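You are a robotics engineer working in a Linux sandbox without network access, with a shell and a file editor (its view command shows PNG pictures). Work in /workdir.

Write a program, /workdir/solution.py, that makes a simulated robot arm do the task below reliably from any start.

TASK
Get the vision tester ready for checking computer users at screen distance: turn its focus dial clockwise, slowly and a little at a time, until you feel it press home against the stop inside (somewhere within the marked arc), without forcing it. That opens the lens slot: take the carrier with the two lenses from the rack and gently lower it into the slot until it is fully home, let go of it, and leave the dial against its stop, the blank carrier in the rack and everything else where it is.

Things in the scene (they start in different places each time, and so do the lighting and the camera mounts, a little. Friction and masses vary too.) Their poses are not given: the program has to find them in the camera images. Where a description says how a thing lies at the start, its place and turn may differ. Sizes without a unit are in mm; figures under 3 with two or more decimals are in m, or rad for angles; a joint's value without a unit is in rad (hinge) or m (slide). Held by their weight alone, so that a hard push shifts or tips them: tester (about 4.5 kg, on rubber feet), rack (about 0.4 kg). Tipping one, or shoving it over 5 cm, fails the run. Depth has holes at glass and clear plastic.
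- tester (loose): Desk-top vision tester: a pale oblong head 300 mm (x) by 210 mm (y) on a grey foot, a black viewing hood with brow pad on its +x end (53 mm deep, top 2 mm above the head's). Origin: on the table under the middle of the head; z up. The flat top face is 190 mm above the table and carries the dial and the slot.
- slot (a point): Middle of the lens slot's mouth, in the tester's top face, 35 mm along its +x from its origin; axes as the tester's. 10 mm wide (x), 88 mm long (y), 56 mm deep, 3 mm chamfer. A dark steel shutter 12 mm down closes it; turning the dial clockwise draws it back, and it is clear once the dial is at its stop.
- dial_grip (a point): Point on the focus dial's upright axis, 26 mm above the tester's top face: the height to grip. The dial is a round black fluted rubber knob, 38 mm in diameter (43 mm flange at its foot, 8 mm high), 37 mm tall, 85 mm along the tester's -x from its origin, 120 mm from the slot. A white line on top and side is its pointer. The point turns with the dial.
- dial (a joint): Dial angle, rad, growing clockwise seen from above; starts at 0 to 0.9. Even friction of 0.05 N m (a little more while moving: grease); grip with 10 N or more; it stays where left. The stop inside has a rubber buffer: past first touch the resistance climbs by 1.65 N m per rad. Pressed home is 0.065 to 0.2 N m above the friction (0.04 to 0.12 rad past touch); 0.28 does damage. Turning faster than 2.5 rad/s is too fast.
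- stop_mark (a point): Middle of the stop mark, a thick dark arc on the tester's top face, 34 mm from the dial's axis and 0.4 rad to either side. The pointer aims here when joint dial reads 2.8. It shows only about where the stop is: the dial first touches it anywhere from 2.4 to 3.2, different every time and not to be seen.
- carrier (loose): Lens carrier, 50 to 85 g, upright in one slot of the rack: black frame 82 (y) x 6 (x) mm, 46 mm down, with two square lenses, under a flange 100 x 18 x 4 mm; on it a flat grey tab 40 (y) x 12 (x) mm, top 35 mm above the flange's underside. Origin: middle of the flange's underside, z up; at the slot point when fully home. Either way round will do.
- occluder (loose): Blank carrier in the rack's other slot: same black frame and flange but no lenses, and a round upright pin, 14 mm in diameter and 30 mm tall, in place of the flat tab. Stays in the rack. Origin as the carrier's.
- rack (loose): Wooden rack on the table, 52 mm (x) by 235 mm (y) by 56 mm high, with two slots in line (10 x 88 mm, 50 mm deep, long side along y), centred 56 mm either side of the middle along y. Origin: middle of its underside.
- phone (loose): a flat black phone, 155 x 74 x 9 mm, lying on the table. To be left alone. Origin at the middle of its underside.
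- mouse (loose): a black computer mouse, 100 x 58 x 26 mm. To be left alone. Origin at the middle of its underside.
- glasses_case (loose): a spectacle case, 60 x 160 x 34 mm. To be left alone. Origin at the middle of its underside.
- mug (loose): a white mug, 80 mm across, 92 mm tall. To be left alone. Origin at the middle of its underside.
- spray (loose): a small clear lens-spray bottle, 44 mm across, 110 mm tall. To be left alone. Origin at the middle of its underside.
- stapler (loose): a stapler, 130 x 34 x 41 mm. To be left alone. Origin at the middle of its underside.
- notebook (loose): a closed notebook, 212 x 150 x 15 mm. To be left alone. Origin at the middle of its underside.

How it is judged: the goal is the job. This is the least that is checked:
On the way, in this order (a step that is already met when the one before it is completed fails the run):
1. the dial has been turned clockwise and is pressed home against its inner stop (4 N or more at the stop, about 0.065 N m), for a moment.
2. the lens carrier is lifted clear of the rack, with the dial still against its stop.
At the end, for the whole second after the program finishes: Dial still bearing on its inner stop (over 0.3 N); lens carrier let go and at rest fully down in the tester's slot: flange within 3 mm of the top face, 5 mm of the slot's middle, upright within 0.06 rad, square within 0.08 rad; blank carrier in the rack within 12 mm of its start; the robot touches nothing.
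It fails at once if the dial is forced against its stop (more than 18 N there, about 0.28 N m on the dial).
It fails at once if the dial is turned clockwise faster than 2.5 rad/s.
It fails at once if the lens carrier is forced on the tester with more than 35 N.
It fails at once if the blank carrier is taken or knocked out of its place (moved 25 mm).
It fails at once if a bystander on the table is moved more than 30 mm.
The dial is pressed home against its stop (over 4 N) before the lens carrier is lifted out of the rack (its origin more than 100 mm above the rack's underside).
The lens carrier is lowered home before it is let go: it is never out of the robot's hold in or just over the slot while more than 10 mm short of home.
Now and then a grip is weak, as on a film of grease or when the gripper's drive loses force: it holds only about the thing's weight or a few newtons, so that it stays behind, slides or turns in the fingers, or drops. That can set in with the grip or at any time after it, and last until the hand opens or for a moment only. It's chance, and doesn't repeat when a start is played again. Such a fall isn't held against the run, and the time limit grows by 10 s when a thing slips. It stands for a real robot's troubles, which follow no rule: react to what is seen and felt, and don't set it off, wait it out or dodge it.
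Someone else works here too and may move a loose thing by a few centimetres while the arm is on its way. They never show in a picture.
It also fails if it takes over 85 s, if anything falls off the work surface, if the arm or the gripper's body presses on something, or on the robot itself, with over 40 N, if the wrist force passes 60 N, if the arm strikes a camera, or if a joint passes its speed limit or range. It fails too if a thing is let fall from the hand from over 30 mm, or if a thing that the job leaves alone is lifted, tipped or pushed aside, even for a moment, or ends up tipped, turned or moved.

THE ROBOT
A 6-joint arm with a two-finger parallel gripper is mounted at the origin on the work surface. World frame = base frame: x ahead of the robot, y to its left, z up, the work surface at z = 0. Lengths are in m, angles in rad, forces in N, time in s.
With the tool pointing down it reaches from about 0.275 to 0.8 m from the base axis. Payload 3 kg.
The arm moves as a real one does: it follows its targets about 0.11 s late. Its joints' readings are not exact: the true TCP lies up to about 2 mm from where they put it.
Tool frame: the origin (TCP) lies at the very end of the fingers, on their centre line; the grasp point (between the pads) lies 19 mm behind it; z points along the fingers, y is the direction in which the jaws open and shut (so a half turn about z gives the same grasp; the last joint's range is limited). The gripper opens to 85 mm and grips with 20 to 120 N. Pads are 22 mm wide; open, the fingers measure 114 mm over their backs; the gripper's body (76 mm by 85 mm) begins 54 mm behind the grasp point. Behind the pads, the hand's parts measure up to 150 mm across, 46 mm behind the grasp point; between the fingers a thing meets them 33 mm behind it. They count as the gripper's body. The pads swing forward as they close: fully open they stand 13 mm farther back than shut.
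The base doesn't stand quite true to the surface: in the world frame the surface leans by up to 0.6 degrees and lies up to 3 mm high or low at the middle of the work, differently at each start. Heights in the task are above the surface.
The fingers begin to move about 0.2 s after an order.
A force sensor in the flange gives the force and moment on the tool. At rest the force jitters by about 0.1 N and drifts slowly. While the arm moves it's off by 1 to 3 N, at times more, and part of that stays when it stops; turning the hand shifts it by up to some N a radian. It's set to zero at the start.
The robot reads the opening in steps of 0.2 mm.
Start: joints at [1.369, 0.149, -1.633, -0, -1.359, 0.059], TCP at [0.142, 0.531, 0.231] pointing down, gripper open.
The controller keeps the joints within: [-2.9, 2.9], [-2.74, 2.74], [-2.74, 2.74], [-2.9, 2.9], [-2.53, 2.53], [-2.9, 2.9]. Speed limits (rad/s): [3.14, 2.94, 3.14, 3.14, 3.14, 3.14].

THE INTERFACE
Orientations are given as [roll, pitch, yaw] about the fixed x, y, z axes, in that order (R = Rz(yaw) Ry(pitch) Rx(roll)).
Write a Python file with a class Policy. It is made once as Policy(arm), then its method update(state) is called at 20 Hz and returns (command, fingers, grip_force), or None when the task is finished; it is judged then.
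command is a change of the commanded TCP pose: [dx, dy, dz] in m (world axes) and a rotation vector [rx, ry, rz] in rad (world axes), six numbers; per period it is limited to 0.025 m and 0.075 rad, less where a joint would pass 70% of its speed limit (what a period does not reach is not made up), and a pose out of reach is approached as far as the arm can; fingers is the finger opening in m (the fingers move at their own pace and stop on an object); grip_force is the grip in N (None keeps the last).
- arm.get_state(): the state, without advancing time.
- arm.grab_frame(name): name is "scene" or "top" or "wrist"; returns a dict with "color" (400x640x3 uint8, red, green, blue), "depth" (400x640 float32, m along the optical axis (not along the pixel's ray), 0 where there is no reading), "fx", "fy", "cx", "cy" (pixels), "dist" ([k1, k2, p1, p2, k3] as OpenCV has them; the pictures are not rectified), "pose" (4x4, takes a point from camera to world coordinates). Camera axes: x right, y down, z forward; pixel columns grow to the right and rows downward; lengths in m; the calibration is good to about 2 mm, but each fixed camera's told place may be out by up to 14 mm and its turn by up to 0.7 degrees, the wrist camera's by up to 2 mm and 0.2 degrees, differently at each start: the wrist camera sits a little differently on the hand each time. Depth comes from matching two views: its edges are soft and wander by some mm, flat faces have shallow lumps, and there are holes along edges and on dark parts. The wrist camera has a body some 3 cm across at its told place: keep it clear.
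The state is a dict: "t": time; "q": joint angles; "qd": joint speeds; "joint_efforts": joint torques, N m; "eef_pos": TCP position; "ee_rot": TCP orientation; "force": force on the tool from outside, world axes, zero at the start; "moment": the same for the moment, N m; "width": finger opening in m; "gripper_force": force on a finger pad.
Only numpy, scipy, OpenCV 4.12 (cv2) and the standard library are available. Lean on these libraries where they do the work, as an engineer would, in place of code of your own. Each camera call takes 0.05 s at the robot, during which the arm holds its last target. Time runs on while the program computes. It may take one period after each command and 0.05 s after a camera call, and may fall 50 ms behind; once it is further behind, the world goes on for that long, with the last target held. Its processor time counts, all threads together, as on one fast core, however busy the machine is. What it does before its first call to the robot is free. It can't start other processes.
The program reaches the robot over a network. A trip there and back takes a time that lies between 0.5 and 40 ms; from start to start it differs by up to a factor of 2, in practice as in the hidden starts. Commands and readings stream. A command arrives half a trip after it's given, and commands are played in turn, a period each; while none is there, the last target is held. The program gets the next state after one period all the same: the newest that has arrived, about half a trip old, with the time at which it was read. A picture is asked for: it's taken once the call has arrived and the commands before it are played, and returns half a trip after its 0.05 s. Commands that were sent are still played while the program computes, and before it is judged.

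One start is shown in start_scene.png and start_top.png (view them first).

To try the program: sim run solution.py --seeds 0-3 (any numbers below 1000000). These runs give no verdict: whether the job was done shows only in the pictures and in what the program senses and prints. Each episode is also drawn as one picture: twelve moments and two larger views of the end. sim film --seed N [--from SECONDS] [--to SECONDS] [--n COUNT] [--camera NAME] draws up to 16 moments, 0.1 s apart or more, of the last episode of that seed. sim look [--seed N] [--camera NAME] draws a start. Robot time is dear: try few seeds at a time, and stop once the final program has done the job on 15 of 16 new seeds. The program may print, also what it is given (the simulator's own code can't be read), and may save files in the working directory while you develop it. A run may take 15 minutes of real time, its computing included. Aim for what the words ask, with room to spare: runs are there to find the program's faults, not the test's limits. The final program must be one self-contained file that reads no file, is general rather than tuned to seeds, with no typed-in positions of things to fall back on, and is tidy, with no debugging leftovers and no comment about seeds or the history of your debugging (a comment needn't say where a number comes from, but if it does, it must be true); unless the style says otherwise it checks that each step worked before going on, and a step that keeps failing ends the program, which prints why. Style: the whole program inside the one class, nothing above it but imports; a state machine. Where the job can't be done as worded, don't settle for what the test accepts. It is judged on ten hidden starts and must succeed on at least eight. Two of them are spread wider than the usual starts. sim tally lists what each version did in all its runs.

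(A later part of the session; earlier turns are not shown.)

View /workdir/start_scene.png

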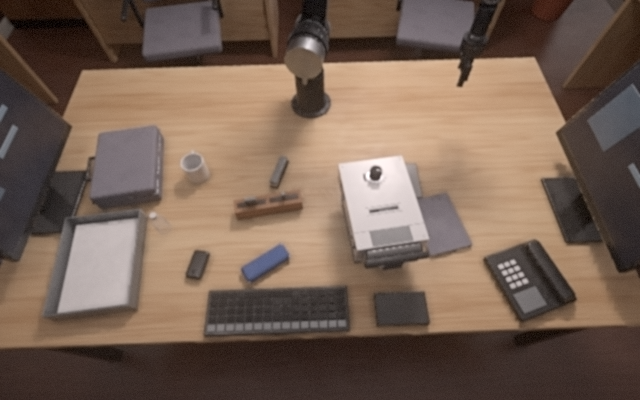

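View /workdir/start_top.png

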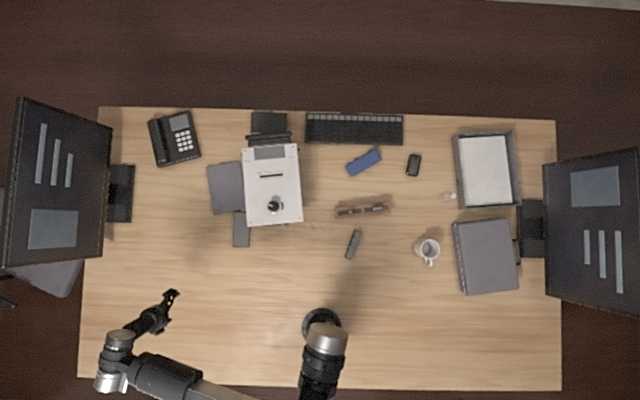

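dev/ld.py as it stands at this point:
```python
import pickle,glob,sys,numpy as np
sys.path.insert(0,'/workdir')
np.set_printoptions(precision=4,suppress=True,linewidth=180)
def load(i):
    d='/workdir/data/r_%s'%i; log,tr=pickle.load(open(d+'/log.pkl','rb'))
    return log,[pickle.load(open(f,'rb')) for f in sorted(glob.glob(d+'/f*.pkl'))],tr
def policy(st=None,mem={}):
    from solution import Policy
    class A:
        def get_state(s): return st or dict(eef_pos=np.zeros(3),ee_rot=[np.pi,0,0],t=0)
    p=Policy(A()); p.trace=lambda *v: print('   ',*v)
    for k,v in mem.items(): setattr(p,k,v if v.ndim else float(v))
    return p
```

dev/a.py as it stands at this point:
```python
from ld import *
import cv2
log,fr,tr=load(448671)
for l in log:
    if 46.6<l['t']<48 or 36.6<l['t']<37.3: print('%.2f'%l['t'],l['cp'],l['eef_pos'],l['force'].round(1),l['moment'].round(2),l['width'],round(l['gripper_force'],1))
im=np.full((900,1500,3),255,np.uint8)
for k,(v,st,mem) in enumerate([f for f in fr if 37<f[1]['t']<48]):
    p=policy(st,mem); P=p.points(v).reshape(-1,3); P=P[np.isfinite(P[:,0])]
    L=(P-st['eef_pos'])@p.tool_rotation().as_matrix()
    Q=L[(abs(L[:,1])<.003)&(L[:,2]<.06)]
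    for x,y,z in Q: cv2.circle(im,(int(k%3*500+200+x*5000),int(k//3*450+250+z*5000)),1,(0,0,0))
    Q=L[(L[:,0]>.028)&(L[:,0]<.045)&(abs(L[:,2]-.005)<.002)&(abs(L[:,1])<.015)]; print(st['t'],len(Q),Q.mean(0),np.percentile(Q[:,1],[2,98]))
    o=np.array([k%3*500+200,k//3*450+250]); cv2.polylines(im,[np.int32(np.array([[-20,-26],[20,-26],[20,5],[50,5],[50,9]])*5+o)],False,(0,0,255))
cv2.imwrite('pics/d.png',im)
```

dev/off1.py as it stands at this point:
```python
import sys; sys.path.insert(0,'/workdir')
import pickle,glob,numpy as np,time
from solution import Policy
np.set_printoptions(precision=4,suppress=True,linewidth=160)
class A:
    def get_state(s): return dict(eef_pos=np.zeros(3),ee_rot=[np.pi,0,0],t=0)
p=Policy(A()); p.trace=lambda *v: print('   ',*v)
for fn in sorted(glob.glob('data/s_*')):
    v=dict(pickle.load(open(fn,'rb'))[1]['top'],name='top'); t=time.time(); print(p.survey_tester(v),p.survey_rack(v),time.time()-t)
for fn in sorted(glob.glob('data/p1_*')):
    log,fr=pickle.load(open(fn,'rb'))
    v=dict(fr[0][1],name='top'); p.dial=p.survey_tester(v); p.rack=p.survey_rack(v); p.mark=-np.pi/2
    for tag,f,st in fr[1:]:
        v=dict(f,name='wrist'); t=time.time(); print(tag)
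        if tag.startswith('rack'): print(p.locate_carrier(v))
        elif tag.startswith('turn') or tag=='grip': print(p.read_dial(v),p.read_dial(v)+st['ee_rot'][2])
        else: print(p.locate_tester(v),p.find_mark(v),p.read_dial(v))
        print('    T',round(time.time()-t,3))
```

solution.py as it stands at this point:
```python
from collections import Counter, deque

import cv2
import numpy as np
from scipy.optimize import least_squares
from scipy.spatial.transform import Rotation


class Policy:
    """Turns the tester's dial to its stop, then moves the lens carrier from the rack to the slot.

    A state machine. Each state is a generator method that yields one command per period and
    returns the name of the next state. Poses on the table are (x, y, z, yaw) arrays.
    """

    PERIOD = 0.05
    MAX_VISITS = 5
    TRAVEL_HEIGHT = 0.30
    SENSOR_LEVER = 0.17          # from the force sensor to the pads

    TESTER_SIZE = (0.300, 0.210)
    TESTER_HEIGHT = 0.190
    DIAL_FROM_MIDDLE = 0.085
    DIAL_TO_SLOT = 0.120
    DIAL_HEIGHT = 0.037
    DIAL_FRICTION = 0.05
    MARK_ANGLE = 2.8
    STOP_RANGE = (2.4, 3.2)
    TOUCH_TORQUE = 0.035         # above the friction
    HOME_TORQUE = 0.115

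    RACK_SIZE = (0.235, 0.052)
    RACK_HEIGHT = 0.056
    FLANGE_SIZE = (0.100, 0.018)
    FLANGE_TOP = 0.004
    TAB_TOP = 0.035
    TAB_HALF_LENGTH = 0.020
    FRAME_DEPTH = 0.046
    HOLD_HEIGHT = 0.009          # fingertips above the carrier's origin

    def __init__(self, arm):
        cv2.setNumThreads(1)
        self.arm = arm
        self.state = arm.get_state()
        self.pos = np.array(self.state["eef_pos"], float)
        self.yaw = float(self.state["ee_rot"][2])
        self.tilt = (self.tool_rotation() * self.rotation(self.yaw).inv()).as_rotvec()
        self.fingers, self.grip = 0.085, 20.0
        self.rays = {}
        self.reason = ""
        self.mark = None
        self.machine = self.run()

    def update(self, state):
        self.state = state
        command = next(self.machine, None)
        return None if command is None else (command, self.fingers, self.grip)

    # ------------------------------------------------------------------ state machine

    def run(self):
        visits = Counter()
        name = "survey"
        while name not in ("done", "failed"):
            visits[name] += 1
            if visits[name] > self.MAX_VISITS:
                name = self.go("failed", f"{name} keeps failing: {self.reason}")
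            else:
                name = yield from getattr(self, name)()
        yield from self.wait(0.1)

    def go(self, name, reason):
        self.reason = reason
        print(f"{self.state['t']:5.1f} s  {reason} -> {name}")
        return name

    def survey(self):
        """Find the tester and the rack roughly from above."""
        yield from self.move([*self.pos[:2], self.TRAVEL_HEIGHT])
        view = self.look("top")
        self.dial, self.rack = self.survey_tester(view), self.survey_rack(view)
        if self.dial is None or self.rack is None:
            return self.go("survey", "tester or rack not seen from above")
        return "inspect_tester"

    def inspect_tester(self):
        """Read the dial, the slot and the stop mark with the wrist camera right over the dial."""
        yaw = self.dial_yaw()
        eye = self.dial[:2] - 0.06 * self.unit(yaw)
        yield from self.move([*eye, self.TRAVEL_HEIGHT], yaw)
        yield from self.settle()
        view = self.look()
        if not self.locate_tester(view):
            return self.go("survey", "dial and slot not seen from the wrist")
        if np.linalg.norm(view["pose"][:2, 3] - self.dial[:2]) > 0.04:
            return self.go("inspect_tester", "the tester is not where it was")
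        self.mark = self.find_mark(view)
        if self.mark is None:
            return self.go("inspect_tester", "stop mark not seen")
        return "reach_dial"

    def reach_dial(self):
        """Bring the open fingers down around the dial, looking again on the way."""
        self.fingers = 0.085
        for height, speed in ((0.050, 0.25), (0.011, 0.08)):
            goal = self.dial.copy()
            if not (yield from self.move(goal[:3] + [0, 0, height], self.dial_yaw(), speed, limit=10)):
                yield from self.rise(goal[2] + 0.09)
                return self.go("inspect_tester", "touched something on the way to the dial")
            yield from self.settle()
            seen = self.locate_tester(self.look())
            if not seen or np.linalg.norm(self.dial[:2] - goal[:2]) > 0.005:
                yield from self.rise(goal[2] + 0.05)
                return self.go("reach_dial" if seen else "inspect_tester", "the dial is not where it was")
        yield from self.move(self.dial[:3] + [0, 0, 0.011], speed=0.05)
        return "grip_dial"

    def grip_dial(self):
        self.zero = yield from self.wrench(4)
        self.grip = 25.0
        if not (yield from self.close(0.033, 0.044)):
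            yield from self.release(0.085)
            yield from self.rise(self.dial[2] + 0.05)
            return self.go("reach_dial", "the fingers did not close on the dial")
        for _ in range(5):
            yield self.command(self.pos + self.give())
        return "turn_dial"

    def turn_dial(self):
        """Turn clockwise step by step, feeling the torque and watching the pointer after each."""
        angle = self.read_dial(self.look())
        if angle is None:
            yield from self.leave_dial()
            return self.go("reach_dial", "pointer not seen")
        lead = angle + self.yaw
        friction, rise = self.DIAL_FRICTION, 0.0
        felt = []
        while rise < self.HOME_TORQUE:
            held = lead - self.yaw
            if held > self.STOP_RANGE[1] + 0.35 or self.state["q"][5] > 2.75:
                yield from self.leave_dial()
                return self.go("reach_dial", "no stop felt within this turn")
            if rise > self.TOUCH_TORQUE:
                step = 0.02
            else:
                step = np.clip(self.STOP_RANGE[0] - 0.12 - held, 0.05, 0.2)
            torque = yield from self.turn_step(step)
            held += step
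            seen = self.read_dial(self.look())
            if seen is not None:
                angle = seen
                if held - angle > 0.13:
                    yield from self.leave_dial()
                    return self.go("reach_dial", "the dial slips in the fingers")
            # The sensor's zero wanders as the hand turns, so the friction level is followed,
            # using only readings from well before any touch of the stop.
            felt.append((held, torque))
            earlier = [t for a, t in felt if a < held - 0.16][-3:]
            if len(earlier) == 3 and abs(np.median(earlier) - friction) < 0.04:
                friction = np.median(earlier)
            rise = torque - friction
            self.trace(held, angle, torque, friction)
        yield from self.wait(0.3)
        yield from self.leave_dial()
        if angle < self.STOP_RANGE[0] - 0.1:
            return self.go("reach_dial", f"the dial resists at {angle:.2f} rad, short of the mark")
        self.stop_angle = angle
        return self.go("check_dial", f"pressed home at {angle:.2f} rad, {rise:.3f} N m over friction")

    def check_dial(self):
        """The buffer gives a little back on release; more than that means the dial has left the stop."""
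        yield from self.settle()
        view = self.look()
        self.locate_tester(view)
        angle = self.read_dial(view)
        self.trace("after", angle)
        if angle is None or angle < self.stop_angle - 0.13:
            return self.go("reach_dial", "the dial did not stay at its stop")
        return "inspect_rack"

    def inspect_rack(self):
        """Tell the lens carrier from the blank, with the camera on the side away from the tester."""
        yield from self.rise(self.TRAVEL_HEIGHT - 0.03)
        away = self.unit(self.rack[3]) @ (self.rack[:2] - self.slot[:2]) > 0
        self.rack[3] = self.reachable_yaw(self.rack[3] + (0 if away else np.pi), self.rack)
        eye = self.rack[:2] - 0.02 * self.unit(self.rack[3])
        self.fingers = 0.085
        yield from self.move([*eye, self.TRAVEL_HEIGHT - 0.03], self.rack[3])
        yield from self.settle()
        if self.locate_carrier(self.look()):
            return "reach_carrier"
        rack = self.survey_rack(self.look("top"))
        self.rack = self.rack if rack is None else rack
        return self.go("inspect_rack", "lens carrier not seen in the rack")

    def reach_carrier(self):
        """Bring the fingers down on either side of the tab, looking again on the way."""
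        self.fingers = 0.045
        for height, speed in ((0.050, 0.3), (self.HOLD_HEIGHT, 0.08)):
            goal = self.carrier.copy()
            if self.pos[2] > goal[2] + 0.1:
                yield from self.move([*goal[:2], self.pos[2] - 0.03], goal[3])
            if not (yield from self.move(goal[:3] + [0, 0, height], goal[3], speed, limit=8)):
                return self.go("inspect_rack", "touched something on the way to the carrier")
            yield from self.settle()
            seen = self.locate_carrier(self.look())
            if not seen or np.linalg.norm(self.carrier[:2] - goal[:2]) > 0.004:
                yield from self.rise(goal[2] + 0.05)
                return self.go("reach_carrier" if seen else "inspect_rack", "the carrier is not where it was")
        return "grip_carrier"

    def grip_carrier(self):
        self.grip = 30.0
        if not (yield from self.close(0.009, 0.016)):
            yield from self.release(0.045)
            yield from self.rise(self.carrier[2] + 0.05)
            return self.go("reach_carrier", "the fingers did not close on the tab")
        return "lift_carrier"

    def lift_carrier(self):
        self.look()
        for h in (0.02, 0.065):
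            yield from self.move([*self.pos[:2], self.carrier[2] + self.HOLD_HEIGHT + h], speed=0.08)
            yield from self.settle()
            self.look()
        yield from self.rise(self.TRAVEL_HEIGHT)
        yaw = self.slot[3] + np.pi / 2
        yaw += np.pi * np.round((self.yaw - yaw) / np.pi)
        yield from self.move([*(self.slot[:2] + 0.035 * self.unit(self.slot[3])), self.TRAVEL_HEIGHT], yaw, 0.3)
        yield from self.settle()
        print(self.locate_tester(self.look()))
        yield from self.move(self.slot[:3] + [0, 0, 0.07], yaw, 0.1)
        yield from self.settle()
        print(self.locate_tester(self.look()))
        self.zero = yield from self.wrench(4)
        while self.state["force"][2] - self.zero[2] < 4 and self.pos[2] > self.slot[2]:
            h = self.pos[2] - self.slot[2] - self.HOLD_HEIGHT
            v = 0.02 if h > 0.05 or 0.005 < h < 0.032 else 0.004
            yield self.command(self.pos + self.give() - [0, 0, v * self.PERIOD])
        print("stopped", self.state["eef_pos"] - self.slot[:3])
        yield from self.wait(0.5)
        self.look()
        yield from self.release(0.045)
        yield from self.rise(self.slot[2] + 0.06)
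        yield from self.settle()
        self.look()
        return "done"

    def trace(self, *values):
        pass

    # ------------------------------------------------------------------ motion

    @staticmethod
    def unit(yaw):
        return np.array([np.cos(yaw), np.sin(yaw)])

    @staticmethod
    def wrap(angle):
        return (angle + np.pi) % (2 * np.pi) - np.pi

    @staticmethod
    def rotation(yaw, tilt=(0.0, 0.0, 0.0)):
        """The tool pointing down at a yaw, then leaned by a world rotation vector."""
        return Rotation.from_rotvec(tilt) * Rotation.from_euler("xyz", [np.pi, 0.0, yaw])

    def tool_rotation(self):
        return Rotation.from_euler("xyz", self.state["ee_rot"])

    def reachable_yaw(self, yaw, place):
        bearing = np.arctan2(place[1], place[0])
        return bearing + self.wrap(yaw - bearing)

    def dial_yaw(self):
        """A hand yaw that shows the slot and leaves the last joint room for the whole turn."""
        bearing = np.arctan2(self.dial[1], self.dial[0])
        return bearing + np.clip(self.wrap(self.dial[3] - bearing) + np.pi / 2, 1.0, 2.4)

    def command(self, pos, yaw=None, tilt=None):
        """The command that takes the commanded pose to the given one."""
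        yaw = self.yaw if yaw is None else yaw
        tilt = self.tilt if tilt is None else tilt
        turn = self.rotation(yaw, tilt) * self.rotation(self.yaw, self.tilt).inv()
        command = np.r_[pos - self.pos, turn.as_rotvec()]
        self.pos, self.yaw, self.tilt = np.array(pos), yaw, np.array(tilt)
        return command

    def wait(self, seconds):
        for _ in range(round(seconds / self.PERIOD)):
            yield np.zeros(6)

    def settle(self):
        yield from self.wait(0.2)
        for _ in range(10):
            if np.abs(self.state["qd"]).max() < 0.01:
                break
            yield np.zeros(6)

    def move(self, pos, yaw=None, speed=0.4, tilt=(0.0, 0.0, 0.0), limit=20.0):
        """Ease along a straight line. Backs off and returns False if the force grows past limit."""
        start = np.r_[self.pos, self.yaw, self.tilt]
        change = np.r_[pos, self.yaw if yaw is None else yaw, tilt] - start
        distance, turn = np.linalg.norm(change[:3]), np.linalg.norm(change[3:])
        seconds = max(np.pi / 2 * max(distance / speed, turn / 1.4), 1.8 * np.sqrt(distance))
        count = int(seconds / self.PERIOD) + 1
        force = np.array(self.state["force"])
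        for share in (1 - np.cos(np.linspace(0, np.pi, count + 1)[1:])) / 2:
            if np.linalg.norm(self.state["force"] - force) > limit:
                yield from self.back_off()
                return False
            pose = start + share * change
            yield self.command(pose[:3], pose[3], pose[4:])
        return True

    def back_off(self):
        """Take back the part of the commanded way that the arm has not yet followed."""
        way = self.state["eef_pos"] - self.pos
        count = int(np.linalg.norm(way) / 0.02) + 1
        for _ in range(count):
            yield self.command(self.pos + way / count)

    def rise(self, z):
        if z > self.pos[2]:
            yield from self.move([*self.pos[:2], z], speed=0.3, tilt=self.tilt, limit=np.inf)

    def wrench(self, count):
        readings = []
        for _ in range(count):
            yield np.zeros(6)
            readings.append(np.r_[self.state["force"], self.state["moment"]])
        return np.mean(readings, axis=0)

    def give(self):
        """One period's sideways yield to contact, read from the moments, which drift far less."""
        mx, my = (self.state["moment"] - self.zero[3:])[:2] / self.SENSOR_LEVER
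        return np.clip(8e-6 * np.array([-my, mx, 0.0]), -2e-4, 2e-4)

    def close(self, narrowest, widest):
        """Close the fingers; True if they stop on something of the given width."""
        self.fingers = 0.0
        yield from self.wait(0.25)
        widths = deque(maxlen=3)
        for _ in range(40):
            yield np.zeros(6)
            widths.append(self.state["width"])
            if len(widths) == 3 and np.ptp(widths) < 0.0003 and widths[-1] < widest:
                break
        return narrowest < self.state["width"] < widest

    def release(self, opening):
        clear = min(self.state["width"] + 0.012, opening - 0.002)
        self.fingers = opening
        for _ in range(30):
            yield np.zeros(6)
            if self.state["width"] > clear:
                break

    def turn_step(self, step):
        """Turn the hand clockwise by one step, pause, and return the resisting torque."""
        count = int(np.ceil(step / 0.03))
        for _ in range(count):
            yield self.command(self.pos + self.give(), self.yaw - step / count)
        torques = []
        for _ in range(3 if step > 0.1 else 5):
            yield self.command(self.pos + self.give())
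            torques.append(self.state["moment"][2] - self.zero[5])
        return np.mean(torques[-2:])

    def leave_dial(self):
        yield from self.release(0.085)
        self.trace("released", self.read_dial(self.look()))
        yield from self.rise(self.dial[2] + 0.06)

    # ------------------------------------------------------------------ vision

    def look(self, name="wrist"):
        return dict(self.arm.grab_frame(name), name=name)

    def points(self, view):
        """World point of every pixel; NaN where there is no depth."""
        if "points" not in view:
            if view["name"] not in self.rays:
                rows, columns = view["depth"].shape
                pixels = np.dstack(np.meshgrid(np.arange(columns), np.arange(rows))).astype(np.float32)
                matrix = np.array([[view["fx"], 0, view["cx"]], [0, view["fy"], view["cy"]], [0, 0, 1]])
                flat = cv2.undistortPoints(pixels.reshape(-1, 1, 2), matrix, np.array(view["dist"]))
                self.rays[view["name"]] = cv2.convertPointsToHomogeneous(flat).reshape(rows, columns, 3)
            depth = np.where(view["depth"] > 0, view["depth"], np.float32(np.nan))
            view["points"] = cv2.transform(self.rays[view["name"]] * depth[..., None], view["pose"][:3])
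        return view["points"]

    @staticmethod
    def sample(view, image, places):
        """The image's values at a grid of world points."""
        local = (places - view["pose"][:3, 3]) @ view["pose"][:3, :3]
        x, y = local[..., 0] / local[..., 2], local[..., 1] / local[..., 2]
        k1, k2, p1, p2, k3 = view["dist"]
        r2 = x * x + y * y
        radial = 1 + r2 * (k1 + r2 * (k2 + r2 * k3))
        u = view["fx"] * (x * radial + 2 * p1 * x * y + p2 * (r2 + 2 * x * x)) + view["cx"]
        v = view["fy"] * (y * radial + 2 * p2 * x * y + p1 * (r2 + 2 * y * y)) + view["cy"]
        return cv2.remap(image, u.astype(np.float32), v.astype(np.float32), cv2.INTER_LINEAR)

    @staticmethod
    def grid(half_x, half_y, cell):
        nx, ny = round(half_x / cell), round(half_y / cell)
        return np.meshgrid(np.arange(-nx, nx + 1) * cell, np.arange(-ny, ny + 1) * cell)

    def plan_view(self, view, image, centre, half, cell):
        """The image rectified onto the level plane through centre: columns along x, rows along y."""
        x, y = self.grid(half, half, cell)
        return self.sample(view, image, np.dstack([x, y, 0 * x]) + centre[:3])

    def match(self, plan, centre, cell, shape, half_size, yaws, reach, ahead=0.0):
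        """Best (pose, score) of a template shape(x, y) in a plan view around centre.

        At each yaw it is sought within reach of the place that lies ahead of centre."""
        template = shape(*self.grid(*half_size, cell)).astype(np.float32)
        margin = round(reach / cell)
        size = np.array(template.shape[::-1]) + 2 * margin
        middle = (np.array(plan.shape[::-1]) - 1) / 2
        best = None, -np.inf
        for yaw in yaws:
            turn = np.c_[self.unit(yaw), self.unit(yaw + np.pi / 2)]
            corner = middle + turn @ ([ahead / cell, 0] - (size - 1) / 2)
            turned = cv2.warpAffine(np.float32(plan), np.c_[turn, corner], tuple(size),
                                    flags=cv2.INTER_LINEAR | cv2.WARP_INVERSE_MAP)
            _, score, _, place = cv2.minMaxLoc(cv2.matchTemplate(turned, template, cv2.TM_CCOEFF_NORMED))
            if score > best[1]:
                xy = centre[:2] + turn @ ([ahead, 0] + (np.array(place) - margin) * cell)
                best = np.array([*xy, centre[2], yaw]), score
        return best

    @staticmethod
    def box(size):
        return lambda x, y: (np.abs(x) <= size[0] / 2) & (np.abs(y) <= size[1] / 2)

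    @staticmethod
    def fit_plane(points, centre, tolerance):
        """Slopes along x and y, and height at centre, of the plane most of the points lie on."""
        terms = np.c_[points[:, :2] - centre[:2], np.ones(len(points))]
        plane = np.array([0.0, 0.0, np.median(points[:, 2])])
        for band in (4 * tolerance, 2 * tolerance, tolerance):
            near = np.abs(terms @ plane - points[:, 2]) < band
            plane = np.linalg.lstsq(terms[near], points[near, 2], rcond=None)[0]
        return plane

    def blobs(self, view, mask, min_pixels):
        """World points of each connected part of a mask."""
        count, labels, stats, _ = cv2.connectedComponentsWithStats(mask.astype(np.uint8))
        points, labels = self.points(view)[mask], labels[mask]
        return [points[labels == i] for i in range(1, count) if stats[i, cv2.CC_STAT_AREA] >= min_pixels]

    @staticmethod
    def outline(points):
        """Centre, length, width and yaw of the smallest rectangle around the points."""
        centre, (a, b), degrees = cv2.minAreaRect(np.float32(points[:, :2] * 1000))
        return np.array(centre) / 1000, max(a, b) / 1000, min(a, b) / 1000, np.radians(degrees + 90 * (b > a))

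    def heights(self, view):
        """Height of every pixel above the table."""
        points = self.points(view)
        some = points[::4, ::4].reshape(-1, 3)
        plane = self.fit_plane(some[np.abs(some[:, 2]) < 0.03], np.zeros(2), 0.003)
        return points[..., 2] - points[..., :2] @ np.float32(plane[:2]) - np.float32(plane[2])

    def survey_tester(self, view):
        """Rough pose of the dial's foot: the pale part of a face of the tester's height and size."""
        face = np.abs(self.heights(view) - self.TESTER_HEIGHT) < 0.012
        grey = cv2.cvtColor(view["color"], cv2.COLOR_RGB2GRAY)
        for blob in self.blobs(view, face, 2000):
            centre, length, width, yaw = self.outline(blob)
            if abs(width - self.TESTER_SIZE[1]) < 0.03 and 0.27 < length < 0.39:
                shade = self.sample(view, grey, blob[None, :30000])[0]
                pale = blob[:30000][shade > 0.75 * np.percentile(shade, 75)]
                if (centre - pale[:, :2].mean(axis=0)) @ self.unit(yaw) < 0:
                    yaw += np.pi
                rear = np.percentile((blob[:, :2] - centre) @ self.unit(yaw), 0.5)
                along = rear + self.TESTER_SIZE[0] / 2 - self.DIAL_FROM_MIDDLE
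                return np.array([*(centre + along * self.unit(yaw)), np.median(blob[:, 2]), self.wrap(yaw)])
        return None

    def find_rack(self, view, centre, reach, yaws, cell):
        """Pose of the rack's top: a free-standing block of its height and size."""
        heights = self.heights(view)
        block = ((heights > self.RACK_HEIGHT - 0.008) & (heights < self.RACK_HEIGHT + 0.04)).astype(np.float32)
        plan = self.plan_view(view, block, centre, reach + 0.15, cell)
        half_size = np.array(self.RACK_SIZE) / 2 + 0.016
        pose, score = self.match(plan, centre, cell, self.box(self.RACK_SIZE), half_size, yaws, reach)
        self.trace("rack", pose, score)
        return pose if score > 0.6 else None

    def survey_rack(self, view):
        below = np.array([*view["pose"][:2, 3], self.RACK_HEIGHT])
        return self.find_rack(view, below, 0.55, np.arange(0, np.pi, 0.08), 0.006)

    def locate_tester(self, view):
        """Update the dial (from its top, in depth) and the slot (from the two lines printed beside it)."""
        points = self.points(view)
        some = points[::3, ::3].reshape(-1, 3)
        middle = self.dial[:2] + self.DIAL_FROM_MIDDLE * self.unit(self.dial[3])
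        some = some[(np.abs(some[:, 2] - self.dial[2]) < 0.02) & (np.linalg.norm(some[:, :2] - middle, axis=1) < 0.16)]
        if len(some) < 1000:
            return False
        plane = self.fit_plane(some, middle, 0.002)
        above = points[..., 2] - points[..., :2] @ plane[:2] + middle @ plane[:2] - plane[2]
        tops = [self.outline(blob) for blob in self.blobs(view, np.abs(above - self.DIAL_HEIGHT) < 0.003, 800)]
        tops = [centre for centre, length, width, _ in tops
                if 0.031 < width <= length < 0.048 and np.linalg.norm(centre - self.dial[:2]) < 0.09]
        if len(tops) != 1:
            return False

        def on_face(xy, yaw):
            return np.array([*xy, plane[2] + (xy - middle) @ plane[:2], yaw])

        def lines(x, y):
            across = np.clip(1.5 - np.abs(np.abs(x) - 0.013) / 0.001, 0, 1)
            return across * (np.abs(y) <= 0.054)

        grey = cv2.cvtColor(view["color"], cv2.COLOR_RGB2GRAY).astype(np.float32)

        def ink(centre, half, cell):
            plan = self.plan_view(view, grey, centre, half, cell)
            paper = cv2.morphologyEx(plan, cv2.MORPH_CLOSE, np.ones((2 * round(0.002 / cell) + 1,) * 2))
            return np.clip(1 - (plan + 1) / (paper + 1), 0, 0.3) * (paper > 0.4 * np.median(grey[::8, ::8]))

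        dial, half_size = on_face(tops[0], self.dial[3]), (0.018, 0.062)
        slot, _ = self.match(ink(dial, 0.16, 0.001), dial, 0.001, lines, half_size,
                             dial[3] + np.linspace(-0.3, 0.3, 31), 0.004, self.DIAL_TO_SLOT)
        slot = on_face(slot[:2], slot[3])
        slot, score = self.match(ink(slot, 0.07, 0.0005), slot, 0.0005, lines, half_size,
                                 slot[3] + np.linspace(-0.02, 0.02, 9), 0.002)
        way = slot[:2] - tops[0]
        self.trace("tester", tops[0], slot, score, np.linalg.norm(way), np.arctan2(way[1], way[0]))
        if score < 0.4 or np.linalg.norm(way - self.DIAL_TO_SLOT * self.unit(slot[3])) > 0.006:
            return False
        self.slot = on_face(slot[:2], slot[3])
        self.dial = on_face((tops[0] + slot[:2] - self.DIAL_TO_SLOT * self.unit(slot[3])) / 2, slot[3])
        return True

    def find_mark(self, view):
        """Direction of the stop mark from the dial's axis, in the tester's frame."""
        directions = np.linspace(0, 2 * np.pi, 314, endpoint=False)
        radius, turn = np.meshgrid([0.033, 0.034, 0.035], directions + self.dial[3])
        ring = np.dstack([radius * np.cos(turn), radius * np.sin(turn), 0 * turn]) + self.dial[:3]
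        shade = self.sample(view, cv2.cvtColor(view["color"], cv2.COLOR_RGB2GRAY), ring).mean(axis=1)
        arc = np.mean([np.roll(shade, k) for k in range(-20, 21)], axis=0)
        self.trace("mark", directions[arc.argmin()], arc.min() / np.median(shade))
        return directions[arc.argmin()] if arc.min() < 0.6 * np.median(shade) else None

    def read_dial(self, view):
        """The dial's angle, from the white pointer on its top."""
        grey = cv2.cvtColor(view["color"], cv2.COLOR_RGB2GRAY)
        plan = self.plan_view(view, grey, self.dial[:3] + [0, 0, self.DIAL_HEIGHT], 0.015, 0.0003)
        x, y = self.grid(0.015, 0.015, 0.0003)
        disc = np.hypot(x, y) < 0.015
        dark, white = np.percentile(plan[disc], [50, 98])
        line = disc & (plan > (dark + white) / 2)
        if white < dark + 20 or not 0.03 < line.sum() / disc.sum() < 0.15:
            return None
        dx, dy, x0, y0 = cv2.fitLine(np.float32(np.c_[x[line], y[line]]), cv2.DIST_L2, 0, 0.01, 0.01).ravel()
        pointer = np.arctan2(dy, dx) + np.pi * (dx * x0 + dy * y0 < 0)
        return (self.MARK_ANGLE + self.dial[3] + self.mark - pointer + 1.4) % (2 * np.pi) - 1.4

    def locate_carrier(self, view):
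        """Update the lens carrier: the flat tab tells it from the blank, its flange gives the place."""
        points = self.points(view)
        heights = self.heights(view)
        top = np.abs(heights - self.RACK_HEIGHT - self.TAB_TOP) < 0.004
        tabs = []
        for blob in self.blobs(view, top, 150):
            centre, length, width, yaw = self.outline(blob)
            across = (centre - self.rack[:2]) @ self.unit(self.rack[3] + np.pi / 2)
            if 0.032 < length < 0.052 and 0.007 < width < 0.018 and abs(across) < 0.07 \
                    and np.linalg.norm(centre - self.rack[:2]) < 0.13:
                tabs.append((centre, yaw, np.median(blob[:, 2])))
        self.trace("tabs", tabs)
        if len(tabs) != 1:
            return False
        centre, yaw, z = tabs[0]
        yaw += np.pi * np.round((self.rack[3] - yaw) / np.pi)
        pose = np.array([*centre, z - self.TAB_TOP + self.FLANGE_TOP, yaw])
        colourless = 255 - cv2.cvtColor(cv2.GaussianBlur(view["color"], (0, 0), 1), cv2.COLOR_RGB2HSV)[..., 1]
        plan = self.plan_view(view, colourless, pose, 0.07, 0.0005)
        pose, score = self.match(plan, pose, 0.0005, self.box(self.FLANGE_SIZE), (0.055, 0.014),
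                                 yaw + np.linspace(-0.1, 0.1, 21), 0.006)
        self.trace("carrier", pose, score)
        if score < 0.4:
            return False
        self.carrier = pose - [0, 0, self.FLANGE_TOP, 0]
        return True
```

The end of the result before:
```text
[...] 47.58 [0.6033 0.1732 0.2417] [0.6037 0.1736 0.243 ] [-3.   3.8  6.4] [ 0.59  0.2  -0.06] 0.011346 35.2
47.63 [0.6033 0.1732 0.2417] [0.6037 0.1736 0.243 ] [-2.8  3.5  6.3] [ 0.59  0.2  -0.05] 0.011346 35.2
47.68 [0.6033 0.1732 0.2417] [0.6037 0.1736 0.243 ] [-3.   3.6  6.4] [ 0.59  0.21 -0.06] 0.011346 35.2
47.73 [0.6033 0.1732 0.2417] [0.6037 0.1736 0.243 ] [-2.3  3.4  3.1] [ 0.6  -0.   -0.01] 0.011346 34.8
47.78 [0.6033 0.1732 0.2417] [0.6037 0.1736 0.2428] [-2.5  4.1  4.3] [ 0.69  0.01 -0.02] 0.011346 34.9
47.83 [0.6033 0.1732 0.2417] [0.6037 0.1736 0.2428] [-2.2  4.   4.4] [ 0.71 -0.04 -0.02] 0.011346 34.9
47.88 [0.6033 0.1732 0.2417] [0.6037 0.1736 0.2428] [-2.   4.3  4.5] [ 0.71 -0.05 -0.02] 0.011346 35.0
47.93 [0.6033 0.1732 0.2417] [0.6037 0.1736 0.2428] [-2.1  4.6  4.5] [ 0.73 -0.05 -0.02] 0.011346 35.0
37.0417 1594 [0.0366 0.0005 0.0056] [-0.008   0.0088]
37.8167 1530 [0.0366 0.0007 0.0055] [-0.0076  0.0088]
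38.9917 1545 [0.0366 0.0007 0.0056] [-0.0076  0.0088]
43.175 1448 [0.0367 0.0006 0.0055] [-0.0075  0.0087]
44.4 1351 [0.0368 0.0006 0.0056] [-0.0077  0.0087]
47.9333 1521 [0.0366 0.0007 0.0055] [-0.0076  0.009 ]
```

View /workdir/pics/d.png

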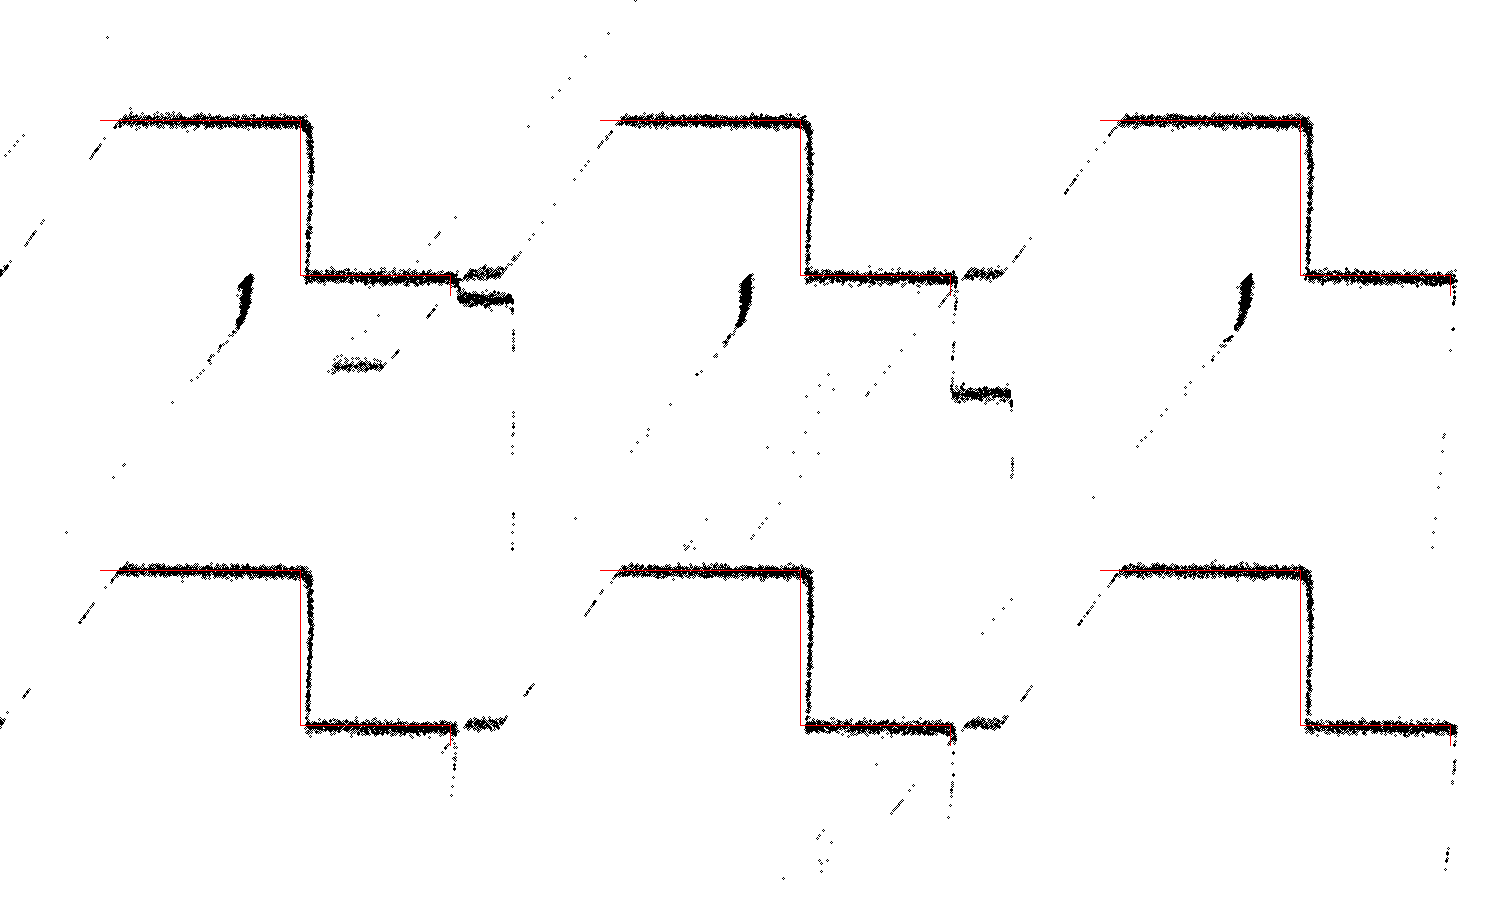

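```bash
cd /workdir; python3 - <<'E'
s=open('solution.py').read()
def rep(a,b,new,incl=False):
    global s
    i=s.index(a); j=s.index(b,i); s=s[:i]+new+s[j:]
def sub(a,b):
    global s
    assert s.count(a)==1,(a,s.count(a)); s=s.replace(a,b)
sub("MAX_VISITS = 5","MAX_VISITS = 6")
sub("    MARK_ANGLE = 2.8\n","    BUFFER_STIFFNESS = 1.65\n    MARK_ANGLE = 2.8\n")
sub("    HOLD_HEIGHT = 0.009 ","    TAB_OPENING = 0.034\n    HOLD_HEIGHT = 0.009 ")
rep("        lead = angle + self.yaw","    def inspect_rack",'''        lead = angle + self.yaw
        friction, rise = self.DIAL_FRICTION, 0.0
        felt = []
        while rise < self.HOME_TORQUE:
            held = lead - self.yaw
            if angle > self.STOP_RANGE[1] + 0.25 or self.state["q"][5] > 2.75:
                yield from self.leave_dial()
                return self.go("reach_dial", "no stop felt within this turn")
            if rise > self.TOUCH_TORQUE:
                step = 0.02
            else:
                step = np.clip(self.STOP_RANGE[0] - 0.1 - held, 0.05, 0.2)
            torque = yield from self.turn_step(step)
            held += step
            before, angle = angle, self.read_dial(self.look())
            if angle is None:
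                angle = before + step
            if held - angle > 0.13:
                yield from self.leave_dial()
                return self.go("reach_dial", "the dial slips in the fingers")
            # The sensor's zero wanders as the hand turns, so the friction level is followed,
            # using only steps that moved the dial and lie well before any touch of the stop.
            if angle - before > step / 2:
                felt.append((angle, torque))
            earlier = [t for a, t in felt if a < angle - 0.16][-3:]
            if len(earlier) == 3 and abs(np.median(earlier) - friction) < 0.04:
                friction = np.median(earlier)
            rise = torque - friction
            if rise >= self.HOME_TORQUE:
                rise = (yield from self.wrench(5))[5] - self.zero[5] - friction
            self.trace(held, angle, torque, friction)
        yield from self.leave_dial()
        if angle < self.STOP_RANGE[0] - 0.1:
            return self.go("reach_dial", f"the dial resists at {angle:.2f} rad, short of the mark")
        self.touch_angle = angle - rise / self.BUFFER_STIFFNESS
        return self.go("check_dial", f"pressed home at {angle:.2f} rad, {rise:.3f} N m over friction")

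    def check_dial(self):
        """On release the buffer pushes the dial back a little, but not off the stop."""
        yield from self.settle()
        view = self.look()
        self.locate_tester(view)
        if not self.dial_at_stop(view):
            return self.go("reach_dial", "the dial did not stay at its stop")
        return "inspect_rack"

''')
sub("""        self.fingers = 0.085
        yield from self.move([*eye, self.TRAVEL_HEIGHT - 0.03], self.rack[3])
        yield from self.settle()
        if self.locate_carrier(self.look()):
""","""        self.fingers = 0.085
        yield from self.move([*eye, self.TRAVEL_HEIGHT - 0.03], self.rack[3])
        yield from self.settle()
        if self.locate_carrier(self.look()):
""")
s=s.replace("self.fingers = 0.045","self.fingers = self.TAB_OPENING").replace("self.release(0.045)","self.release(self.TAB_OPENING)")
rep("    def lift_carrier","    def trace",'''    def lift_carrier(self):
        """Draw the carrier out of the rack in two stages, checking that it comes with the hand."""
        self.hold = np.array([0.0, 0.0, self.HOLD_HEIGHT, 0.0])
        if not self.measure_hold(self.look()):
            yield from self.release(self.TAB_OPENING)
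            return self.go("inspect_rack", "the carrier is not in the hand")
        first, start = self.hold.copy(), self.pos.copy()
        for height in (0.015, self.FRAME_DEPTH + 0.008):
            if not (yield from self.move(start + [0, 0, height], speed=0.08, limit=10)):
                return self.go("put_back", "the carrier sticks in the rack")
            yield from self.settle()
            if not self.measure_hold(self.look()):
                return self.go("find_carrier", "the carrier slipped out of the fingers")
            if np.linalg.norm(self.hold[:3] - first[:3]) > 0.003 or abs(self.hold[3] - first[3]) > 0.05:
                return self.go("put_back", "the carrier slides in the fingers")
        return "carry"

    def put_back(self):
        """Set the carrier down in the rack again for a fresh grip."""
        outcome = yield from self.lower(self.carrier)
        if outcome == "lost":
            return self.go("find_carrier", "the carrier slipped out of the fingers")
        if outcome == "blocked":
            return self.go("carry", "the carrier does not go back into the rack")
        yield from self.release(self.TAB_OPENING)
        yield from self.rise(self.carrier[2] + 0.05)
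        return "reach_carrier"

    def carry(self):
        """Take the carrier to a place beside the slot from which the camera sees slot and dial."""
        clear = self.slot[2] + self.FRAME_DEPTH + self.hold[2] + 0.02
        far = np.linalg.norm(self.pos[:2] - self.slot[:2]) > 0.06
        over_dial = self.dial_in_the_way()
        yield from self.rise(clear + self.DIAL_HEIGHT * (far and over_dial) + 0.01)
        beside = self.slot[:2] - 0.042 * self.unit(self.slot[3]) - 0.01 * self.unit(self.slot_yaw())
        if self.holding():
            yield from self.move([*beside, self.pos[2]], self.slot_yaw(), 0.3, self.tilt)
            yield from self.settle()
        view = self.look()
        if not self.measure_hold(view):
            return self.go("find_carrier", "the carrier slipped out of the fingers")
        if not self.locate_tester(view):
            dial = self.survey_tester(self.look("top"))
            return self.go("carry", "slot not seen")
        return "insert"

    def insert(self):
        """Line the carrier up over the slot, lower it home and let go."""
        goal = np.r_[self.slot[:3], self.slot_yaw()]
        pos, tilt = self.hand_pose(goal, self.FRAME_DEPTH + 0.008)
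        yield from self.move([*pos[:2], max(pos[2], self.pos[2] - 0.015)], goal[3], 0.15, tilt)
        yield from self.move(pos, goal[3], 0.08, tilt, limit=6)
        yield from self.settle()
        view = self.look()
        if not self.measure_hold(view):
            return self.go("find_carrier", "the carrier slipped out of the fingers")
        dial, _ = self.find_dial(view)
        if dial is not None and np.linalg.norm(dial - self.dial[:2]) > 0.005:
            return self.go("carry", "the tester is not where it was")
        outcome = yield from self.lower(goal)
        if outcome == "lost":
            return self.go("find_carrier", "the carrier slipped out of the fingers")
        if outcome == "blocked":
            return self.go("carry", "the carrier does not go into the slot")
        yield from self.release(self.TAB_OPENING)
        return "check_result"

    def check_result(self):
        yield from self.rise(self.slot[2] + 0.07)
        yield from self.settle()
        view = self.look()
        self.locate_tester(view)
        tab = self.find_tab(view, self.points(view)[..., 2] - self.slot[2], self.slot, 0.02)
        self.trace("result", tab, self.slot)
        if tab is None or np.linalg.norm(tab[:2] - self.slot[:2]) > 0.005 or tab[2] - self.slot[2] > 0.003:
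            return self.go("find_carrier", "the carrier is not home in the slot")
        if not self.dial_at_stop(view):
            return self.go("failed", "the carrier is home but the dial has left its stop")
        return self.go("done", "carrier home, dial at its stop")

    def find_carrier(self):
        self.trace("lost")
        self.look()
        yield from self.release(0.085)
        near = np.linalg.norm(self.pos[:2] - self.slot[:2]) < 0.02
        yield from self.rise(self.TRAVEL_HEIGHT)
        self.look(), self.look("scene"), self.look("top")
        return "check_result" if near else "inspect_rack"

''')
sub('''            dial = self.survey_tester(self.look("top"))\n''','')
sub('''        over_dial = self.dial_in_the_way()
        yield from self.rise(clear + self.DIAL_HEIGHT * (far and over_dial) + 0.01)
''','''        yield from self.rise(clear + self.DIAL_HEIGHT * far)
''')
sub("    def command(self, pos",'''    def slot_yaw(self):
        """The hand yaw along the slot that is nearer the present one and within the last joint's range."""
        yaw = self.slot[3] + np.pi / 2
        return self.reachable_yaw(yaw + np.pi * np.round((self.yaw - yaw) / np.pi), self.slot)

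    def holding(self):
        return self.state["width"] > 0.008

    def hand_pose(self, goal, height):
        """Hand position and tilt that put the held carrier upright at a height above goal."""
        tilt = -self.hold[3] * self.rotation(goal[3]).apply([0, 1, 0])
        return goal[:3] + [0, 0, height] - self.rotation(goal[3], tilt).apply(self.hold[:3]), tilt

    def carrier_height(self, goal):
        return (self.state["eef_pos"] + self.tool_rotation().apply(self.hold[:3]))[2] - goal[2]

    def command(self, pos''')
sub("    def turn_step(self",'''    def lower(self, goal):
        """Lower the held carrier into a slot, yielding sideways. Returns "home", "blocked" or "lost"."""
        if self.carrier_height(goal) > self.FRAME_DEPTH:
            pos, tilt = self.hand_pose(goal, self.FRAME_DEPTH + 0.004)
            yield from self.move(pos, goal[3], 0.03, tilt)
        self.zero = yield from self.wrench(3)
        pressed = 0
        for period in range(400):
            if not self.holding() or (period % 8 == 7 and not self.measure_hold(self.look())):
                return "lost"
            height = self.carrier_height(goal)
            push = self.state["force"][2] - self.zero[2]
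            self.trace("lower", height, push, self.state["moment"] - self.zero[3:])
            pressed = pressed + 1 if push > 2.5 else max(pressed - 1, 0)
            if pressed >= 3 and height < 0.002:
                return "home"
            if pressed > 40:
                break
            free = 0.005 < height < self.FRAME_DEPTH - 0.005 and push < 2.5
            speed = 0.014 if free else np.clip(0.0015 * (5.0 - push), -0.01, 0.005)
            yield self.command(self.pos + self.give() - [0, 0, speed * self.PERIOD])
        yield from self.rise(self.pos[2] + self.FRAME_DEPTH + 0.008 - self.carrier_height(goal))
        return "blocked"

    def turn_step(self''')
sub('''        self.trace("released", self.read_dial(self.look()))\n''','')
sub("yaws, reach, ahead=0.0):","yaws, reach, ahead=0.0, method=cv2.TM_CCOEFF_NORMED):")
sub("template, cv2.TM_CCOEFF_NORMED))","template, method))")
rep("    def locate_tester","    def find_mark",'''    def find_dial(self, view):
        """Middle of the dial's top (None if not seen), and the top face's height as a function of place."""
        points = self.points(view)
        some = points[::3, ::3].reshape(-1, 3)
        middle = self.dial[:2] + self.DIAL_FROM_MIDDLE * self.unit(self.dial[3])
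        some = some[(np.abs(some[:, 2] - self.dial[2]) < 0.02) & (np.linalg.norm(some[:, :2] - middle, axis=1) < 0.16)]
        if len(some) < 1000:
            return None, None
        plane = self.fit_plane(some, middle, 0.002)

        def face(xy):
            return plane[2] + (xy - middle) @ plane[:2]

        top = np.abs(points[..., 2] - face(points[..., :2]) - self.DIAL_HEIGHT) < 0.003
        tops = [centre for centre, length, width, _ in map(self.outline, self.blobs(view, top, 800))
                if 0.031 < width <= length < 0.048 and np.linalg.norm(centre - self.dial[:2]) < 0.09]
        return (tops[0] if len(tops) == 1 else None), face

    def locate_tester(self, view):
        """Update the dial and the slot; the slot is placed by the two lines printed beside it."""
        top, face = self.find_dial(view)
        if top is None:
            return False
        grey = cv2.cvtColor(view["color"], cv2.COLOR_RGB2GRAY).astype(np.float32)
        points = self.points(view)
        hidden = cv2.dilate(np.uint8(points[..., 2] - face(points[..., :2]) > 0.01), np.ones((7, 7)))
        clear = np.float32(hidden == 0)

        def lines(x, y):
            weight = np.clip(1.3 - np.abs(np.abs(x) - 0.013) / 0.001, 0, 1) * (np.abs(y) <= 0.054)
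            return weight / weight.sum()

        def fit(pose, half, cell, turns, reach, ahead):
            # Thin dark strokes count +1, bare face -1, and what the hand hides counts nothing.
            plan = self.plan_view(view, grey, pose, half, cell)
            paper = cv2.morphologyEx(plan, cv2.MORPH_CLOSE, np.ones((2 * round(0.002 / cell) + 1,) * 2))
            ink = np.clip((1 - (plan + 1) / (paper + 1)) / 0.15 - 1, -1, 1)
            ink *= self.plan_view(view, clear, pose, half, cell)
            return self.match(ink, pose, cell, lines, (0.015, 0.055), pose[3] + turns, reach, ahead, cv2.TM_CCORR)

        dial = np.r_[top, face(top), self.dial[3]]
        slot, _ = fit(dial, 0.16, 0.001, np.linspace(-0.3, 0.3, 31), 0.003, self.DIAL_TO_SLOT)
        slot[2] = face(slot[:2])
        slot, score = fit(slot, 0.065, 0.0005, np.linspace(-0.02, 0.02, 9), 0.002, 0.0)
        dial = slot[:2] - self.DIAL_TO_SLOT * self.unit(slot[3])
        self.trace("tester", top, slot, score, dial - top)
        if score < 0.15 or np.linalg.norm(dial - top) > 0.005:
            return False
        self.slot = slot
        self.dial = np.r_[(top + dial) / 2, face(top), slot[3]]
        return True

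''')
rep("    def locate_carrier","        colourless =",'''    def dial_at_stop(self, view):
        angle = self.read_dial(view)
        self.trace("dial", angle, self.touch_angle)
        return angle is not None and angle > self.touch_angle - 0.025

    def find_tab(self, view, heights, near, reach):
        """Pose of the carrier whose flat tab stands near a place; heights are above its slot's mouth."""
        for blob in self.blobs(view, np.abs(heights - self.TAB_TOP) < 0.004, 150):
            centre, length, width, yaw = self.outline(blob)
            if 0.032 < length < 0.052 and 0.007 < width < 0.018 and np.linalg.norm(centre - near[:2]) < reach:
                yaw += np.pi * np.round((self.yaw - yaw) / np.pi)
                return np.r_[centre, np.median(blob[:, 2]) - self.TAB_TOP, yaw]
        return None

    def measure_hold(self, view):
        """Update the carrier's origin and pitch in the tool frame by fitting its side profile to the depth."""
        if not self.holding():
            return False
        local = (self.points(view)[::2].reshape(-1, 3) - self.state["eef_pos"]) @ self.tool_rotation().as_matrix()
        local = local[np.all(np.abs(local - [0.02, 0, 0]) < [0.055, 0.014, 0.042], axis=1)]
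        profile = local[np.abs(local[:, 1] - self.hold[1]) < 0.003]
        if len(profile) < 200:
            return False
        profile = profile[::len(profile) // 200]

        def gaps(fit, points):
            """Distances to the tab's top, the tab's end and the flange's top."""
            x, z = points[:, 0] - fit[0], points[:, 2] - fit[1]
            along = x * np.cos(fit[2]) - z * np.sin(fit[2])
            up = -x * np.sin(fit[2]) - z * np.cos(fit[2])
            tab, end = self.TAB_HALF_LENGTH, self.FLANGE_SIZE[0] / 2
            return np.array([np.hypot(along - np.clip(along, -tab, tab), up - self.TAB_TOP),
                             np.hypot(along - tab, up - np.clip(up, self.FLANGE_TOP, self.TAB_TOP)),
                             np.hypot(along - np.clip(along, tab, end), up - self.FLANGE_TOP)])

        guesses = [self.hold[[0, 2, 3]]] + [(0, z, pitch) for pitch in (0, 0.3, -0.3) for z in (0.012, 0.028)]
        for guess in guesses:
            fit = least_squares(lambda f: gaps(f, profile).min(axis=0), guess, loss="cauchy", f_scale=0.001,
                                x_scale=[0.001, 0.001, 0.03], max_nfev=20).x
            close = gaps(fit, profile) < 0.0012
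            if close.any(axis=0).mean() > 0.55 and close.sum(axis=1).min() > 12:
                flange = local[gaps(fit, local)[2] < 0.0015]
                self.hold = np.array([fit[0], np.percentile(flange[:, 1], [4, 96]).mean(), fit[1], fit[2]])
                self.trace("hold", self.hold, close.any(axis=0).mean(), close.sum(axis=1))
                return True
        return False

    def locate_carrier(self, view):
        """Update the lens carrier: the flat tab tells it from the blank, its flange gives the place."""
        pose = self.find_tab(view, self.heights(view) - self.RACK_HEIGHT, self.rack, 0.13)
        if pose is None:
            return False
        pose[2] += self.FLANGE_TOP
''')
sub("yaw + np.linspace(-0.1, 0.1, 21), 0.006)","pose[3] + np.linspace(-0.09, 0.09, 13), 0.005)")
open('solution.py','w').write(s)
E
cat > dev/a.py <<'E'
from ld import *
import time
log,fr,tr=load(448671)
for v,st,mem in fr:
    if v['name']!='wrist' or 16<st['t']<30: continue
    p=policy(st,mem); t=time.time(); print(st['t'])
    p.hold=np.array([0,0,.009,0])
    if st['width']<.02: print(p.measure_hold(v),time.time()-t)
    if 33<st['t']<37: print(p.locate_carrier(v),time.time()-t)
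    elif not 33<st['t']<40: print(p.locate_tester(v),time.time()-t)
E
python3 dev/a.py;  python3 dev/off1.py | grep -A1 -E "^(tester|open|after)"
```

```text
2.975
    tester [0.487 0.197] [ 0.6044  0.1722  0.1914 -0.2122] 0.8286452889442444 [0.0001 0.0005]
True 0.429706335067749
4.0167
    tester [0.4868 0.197 ] [ 0.6041  0.1717  0.1912 -0.2122] 0.8862904906272888 [0. 0.]
True 0.28859663009643555
5.1583
    tester [0.4872 0.1972] [ 0.6045  0.1719  0.1911 -0.2122] 0.7804099917411804 [-0.  0.]
True 0.2838733196258545
6.5167
    tester [0.487  0.1972] [ 0.6044  0.1724  0.1914 -0.2122] 0.8437207937240601 [0.0001 0.0005]
True 0.2844984531402588
7.45
    tester [0.4871 0.1974] [ 0.6044  0.1721  0.1912 -0.2122] 0.8753974437713623 [-0.  0.]
True 0.2992286682128906
8.6333
    tester [0.4872 0.197 ] [ 0.6045  0.1717  0.1911 -0.2122] 0.7667600512504578 [-0.  0.]
True 0.2980630397796631
9.9083
    tester [0.4871 0.1971] [ 0.6045  0.1724  0.1914 -0.2122] 0.8215580582618713 [0.0001 0.0005]
True 0.2984435558319092
10.8333
    tester [0.4871 0.1974] [ 0.6044  0.1721  0.1912 -0.2122] 0.8841668963432312 [0. 0.]
True 0.28980183601379395
11.9667
    tester [0.4877 0.1972] [ 0.6044  0.1716  0.1911 -0.2122] 0.7803398370742798 [-0.0006 -0.0004]
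True 0.2893638610839844
13.3083
    tester [0.4872 0.1973] [ 0.6041  0.1727  0.1914 -0.2122] 0.8193581700325012 [-0.0004  0.0006]
True 0.3087747097015381
14.2417
    tester [0.487  0.1971] [ 0.6043  0.1719  0.1912 -0.2122] 0.8822463750839233 [0. 0.]
True 0.2801210880279541
15.375
    tester [0.4872 0.1968] [ 0.6045  0.1716  0.191  -0.2122] 0.7745528221130371 [0. 0.]
True 0.2794795036315918
30.1917
    tester [0.486  0.1996] [ 0.6036  0.1758  0.1907 -0.2122] 0.7675638794898987 [0.0003 0.0015]
True 0.3627479076385498
30.9167
    tester [0.4856 0.2   ] [ 0.6032  0.1758  0.1909 -0.2122] 0.8839130997657776 [0.0002 0.001 ]
True 0.32210803031921387
33.55
    carrier [ 0.5698 -0.3881  0.0567 -1.4959] 0.866941511631012
True 0.160386323928833
35.1833
    carrier [ 0.5705 -0.3886  0.0567 -1.4908] 0.9092565774917603
True 0.16891765594482422
36.3667
    carrier [ 0.5706 -0.3891  0.0567 -1.5044] 0.9214239120483398
True 0.1657717227935791
37.0417
    hold [ 0.0018  0.0006  0.0092 -0.0089] 0.8125 [91 29 55]
True 0.08136367797851562
37.8167
    hold [ 0.0017  0.0006  0.0093 -0.0075] 0.8423645320197044 [92 30 56]
True 0.040773630142211914
38.9917
    hold [ 0.0016  0.0006  0.0092 -0.0108] 0.9420289855072463 [105  34  65]
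True 0.04058194160461426
43.175
    hold [ 0.0017  0.0006  0.0093 -0.0038] 0.9317073170731708 [107  34  59]
True 0.03990435600280762
    tester [0.4879 0.2   ] [ 0.6041  0.1765  0.1916 -0.2072] 0.6597921848297119 [-0.0013  0.0012]
True 0.2574634552001953
44.4
    hold [ 0.0017  0.0006  0.0092 -0.0077] 0.9655172413793104 [107  35  62]
True 0.04138064384460449
    tester [0.4877 0.1995] [ 0.6044  0.1765  0.1914 -0.2122] 0.22309598326683044 [-0.0005  0.0023]
True 0.2571845054626465
47.9333
    hold [ 0.0017  0.0008  0.0092 -0.0095] 0.9219512195121952 [103  33  59]
True 0.04175209999084473
    tester [0.4875 0.2001] [ 0.6046  0.1761  0.1914 -0.2122] 0.23218964040279388 [-0.0002  0.0013]
True 0.2599036693572998
48.9083
    tester [0.4879 0.1999] [ 0.6045  0.1759  0.1914 -0.2072] 0.491252601146698 [-0.0009  0.0007]
True 0.24454998970031738
tester0
    tester [0.4766 0.1103] [0.5938 0.1359 0.1901 0.2207] 0.807164192199707 [ 0.0001 -0.0006]
--
tester1
    tester [0.4767 0.1103] [0.5939 0.1361 0.1902 0.2207] 0.8211912512779236 [ 0.0001 -0.0005]
--
open
    tester [0.4772 0.11  ] [0.5942 0.1363 0.1901 0.2207] 0.7778019309043884 [0. 0.]
--
after
    tester [0.4782 0.1134] [0.5951 0.1402 0.1903 0.2207] 0.8286132216453552 [-0.0001  0.0005]
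--
tester0
    tester [0.4637 0.085 ] [0.5836 0.0891 0.1893 0.0373] 0.839733898639679 [ 0.     -0.0004]
--
tester1
    tester [0.4508 0.1063] [0.5712 0.1108 0.1893 0.0373] 0.8818766474723816 [0.0005 0.    ]
--
open
    tester [0.4512 0.1063] [0.5717 0.1103 0.1892 0.0373] 0.7967687845230103 [ 0.0005 -0.0005]
--
after
    tester [0.4508 0.1069] [0.5712 0.1119 0.1896 0.0373] 0.7668748497962952 [0.0005 0.0005]
```

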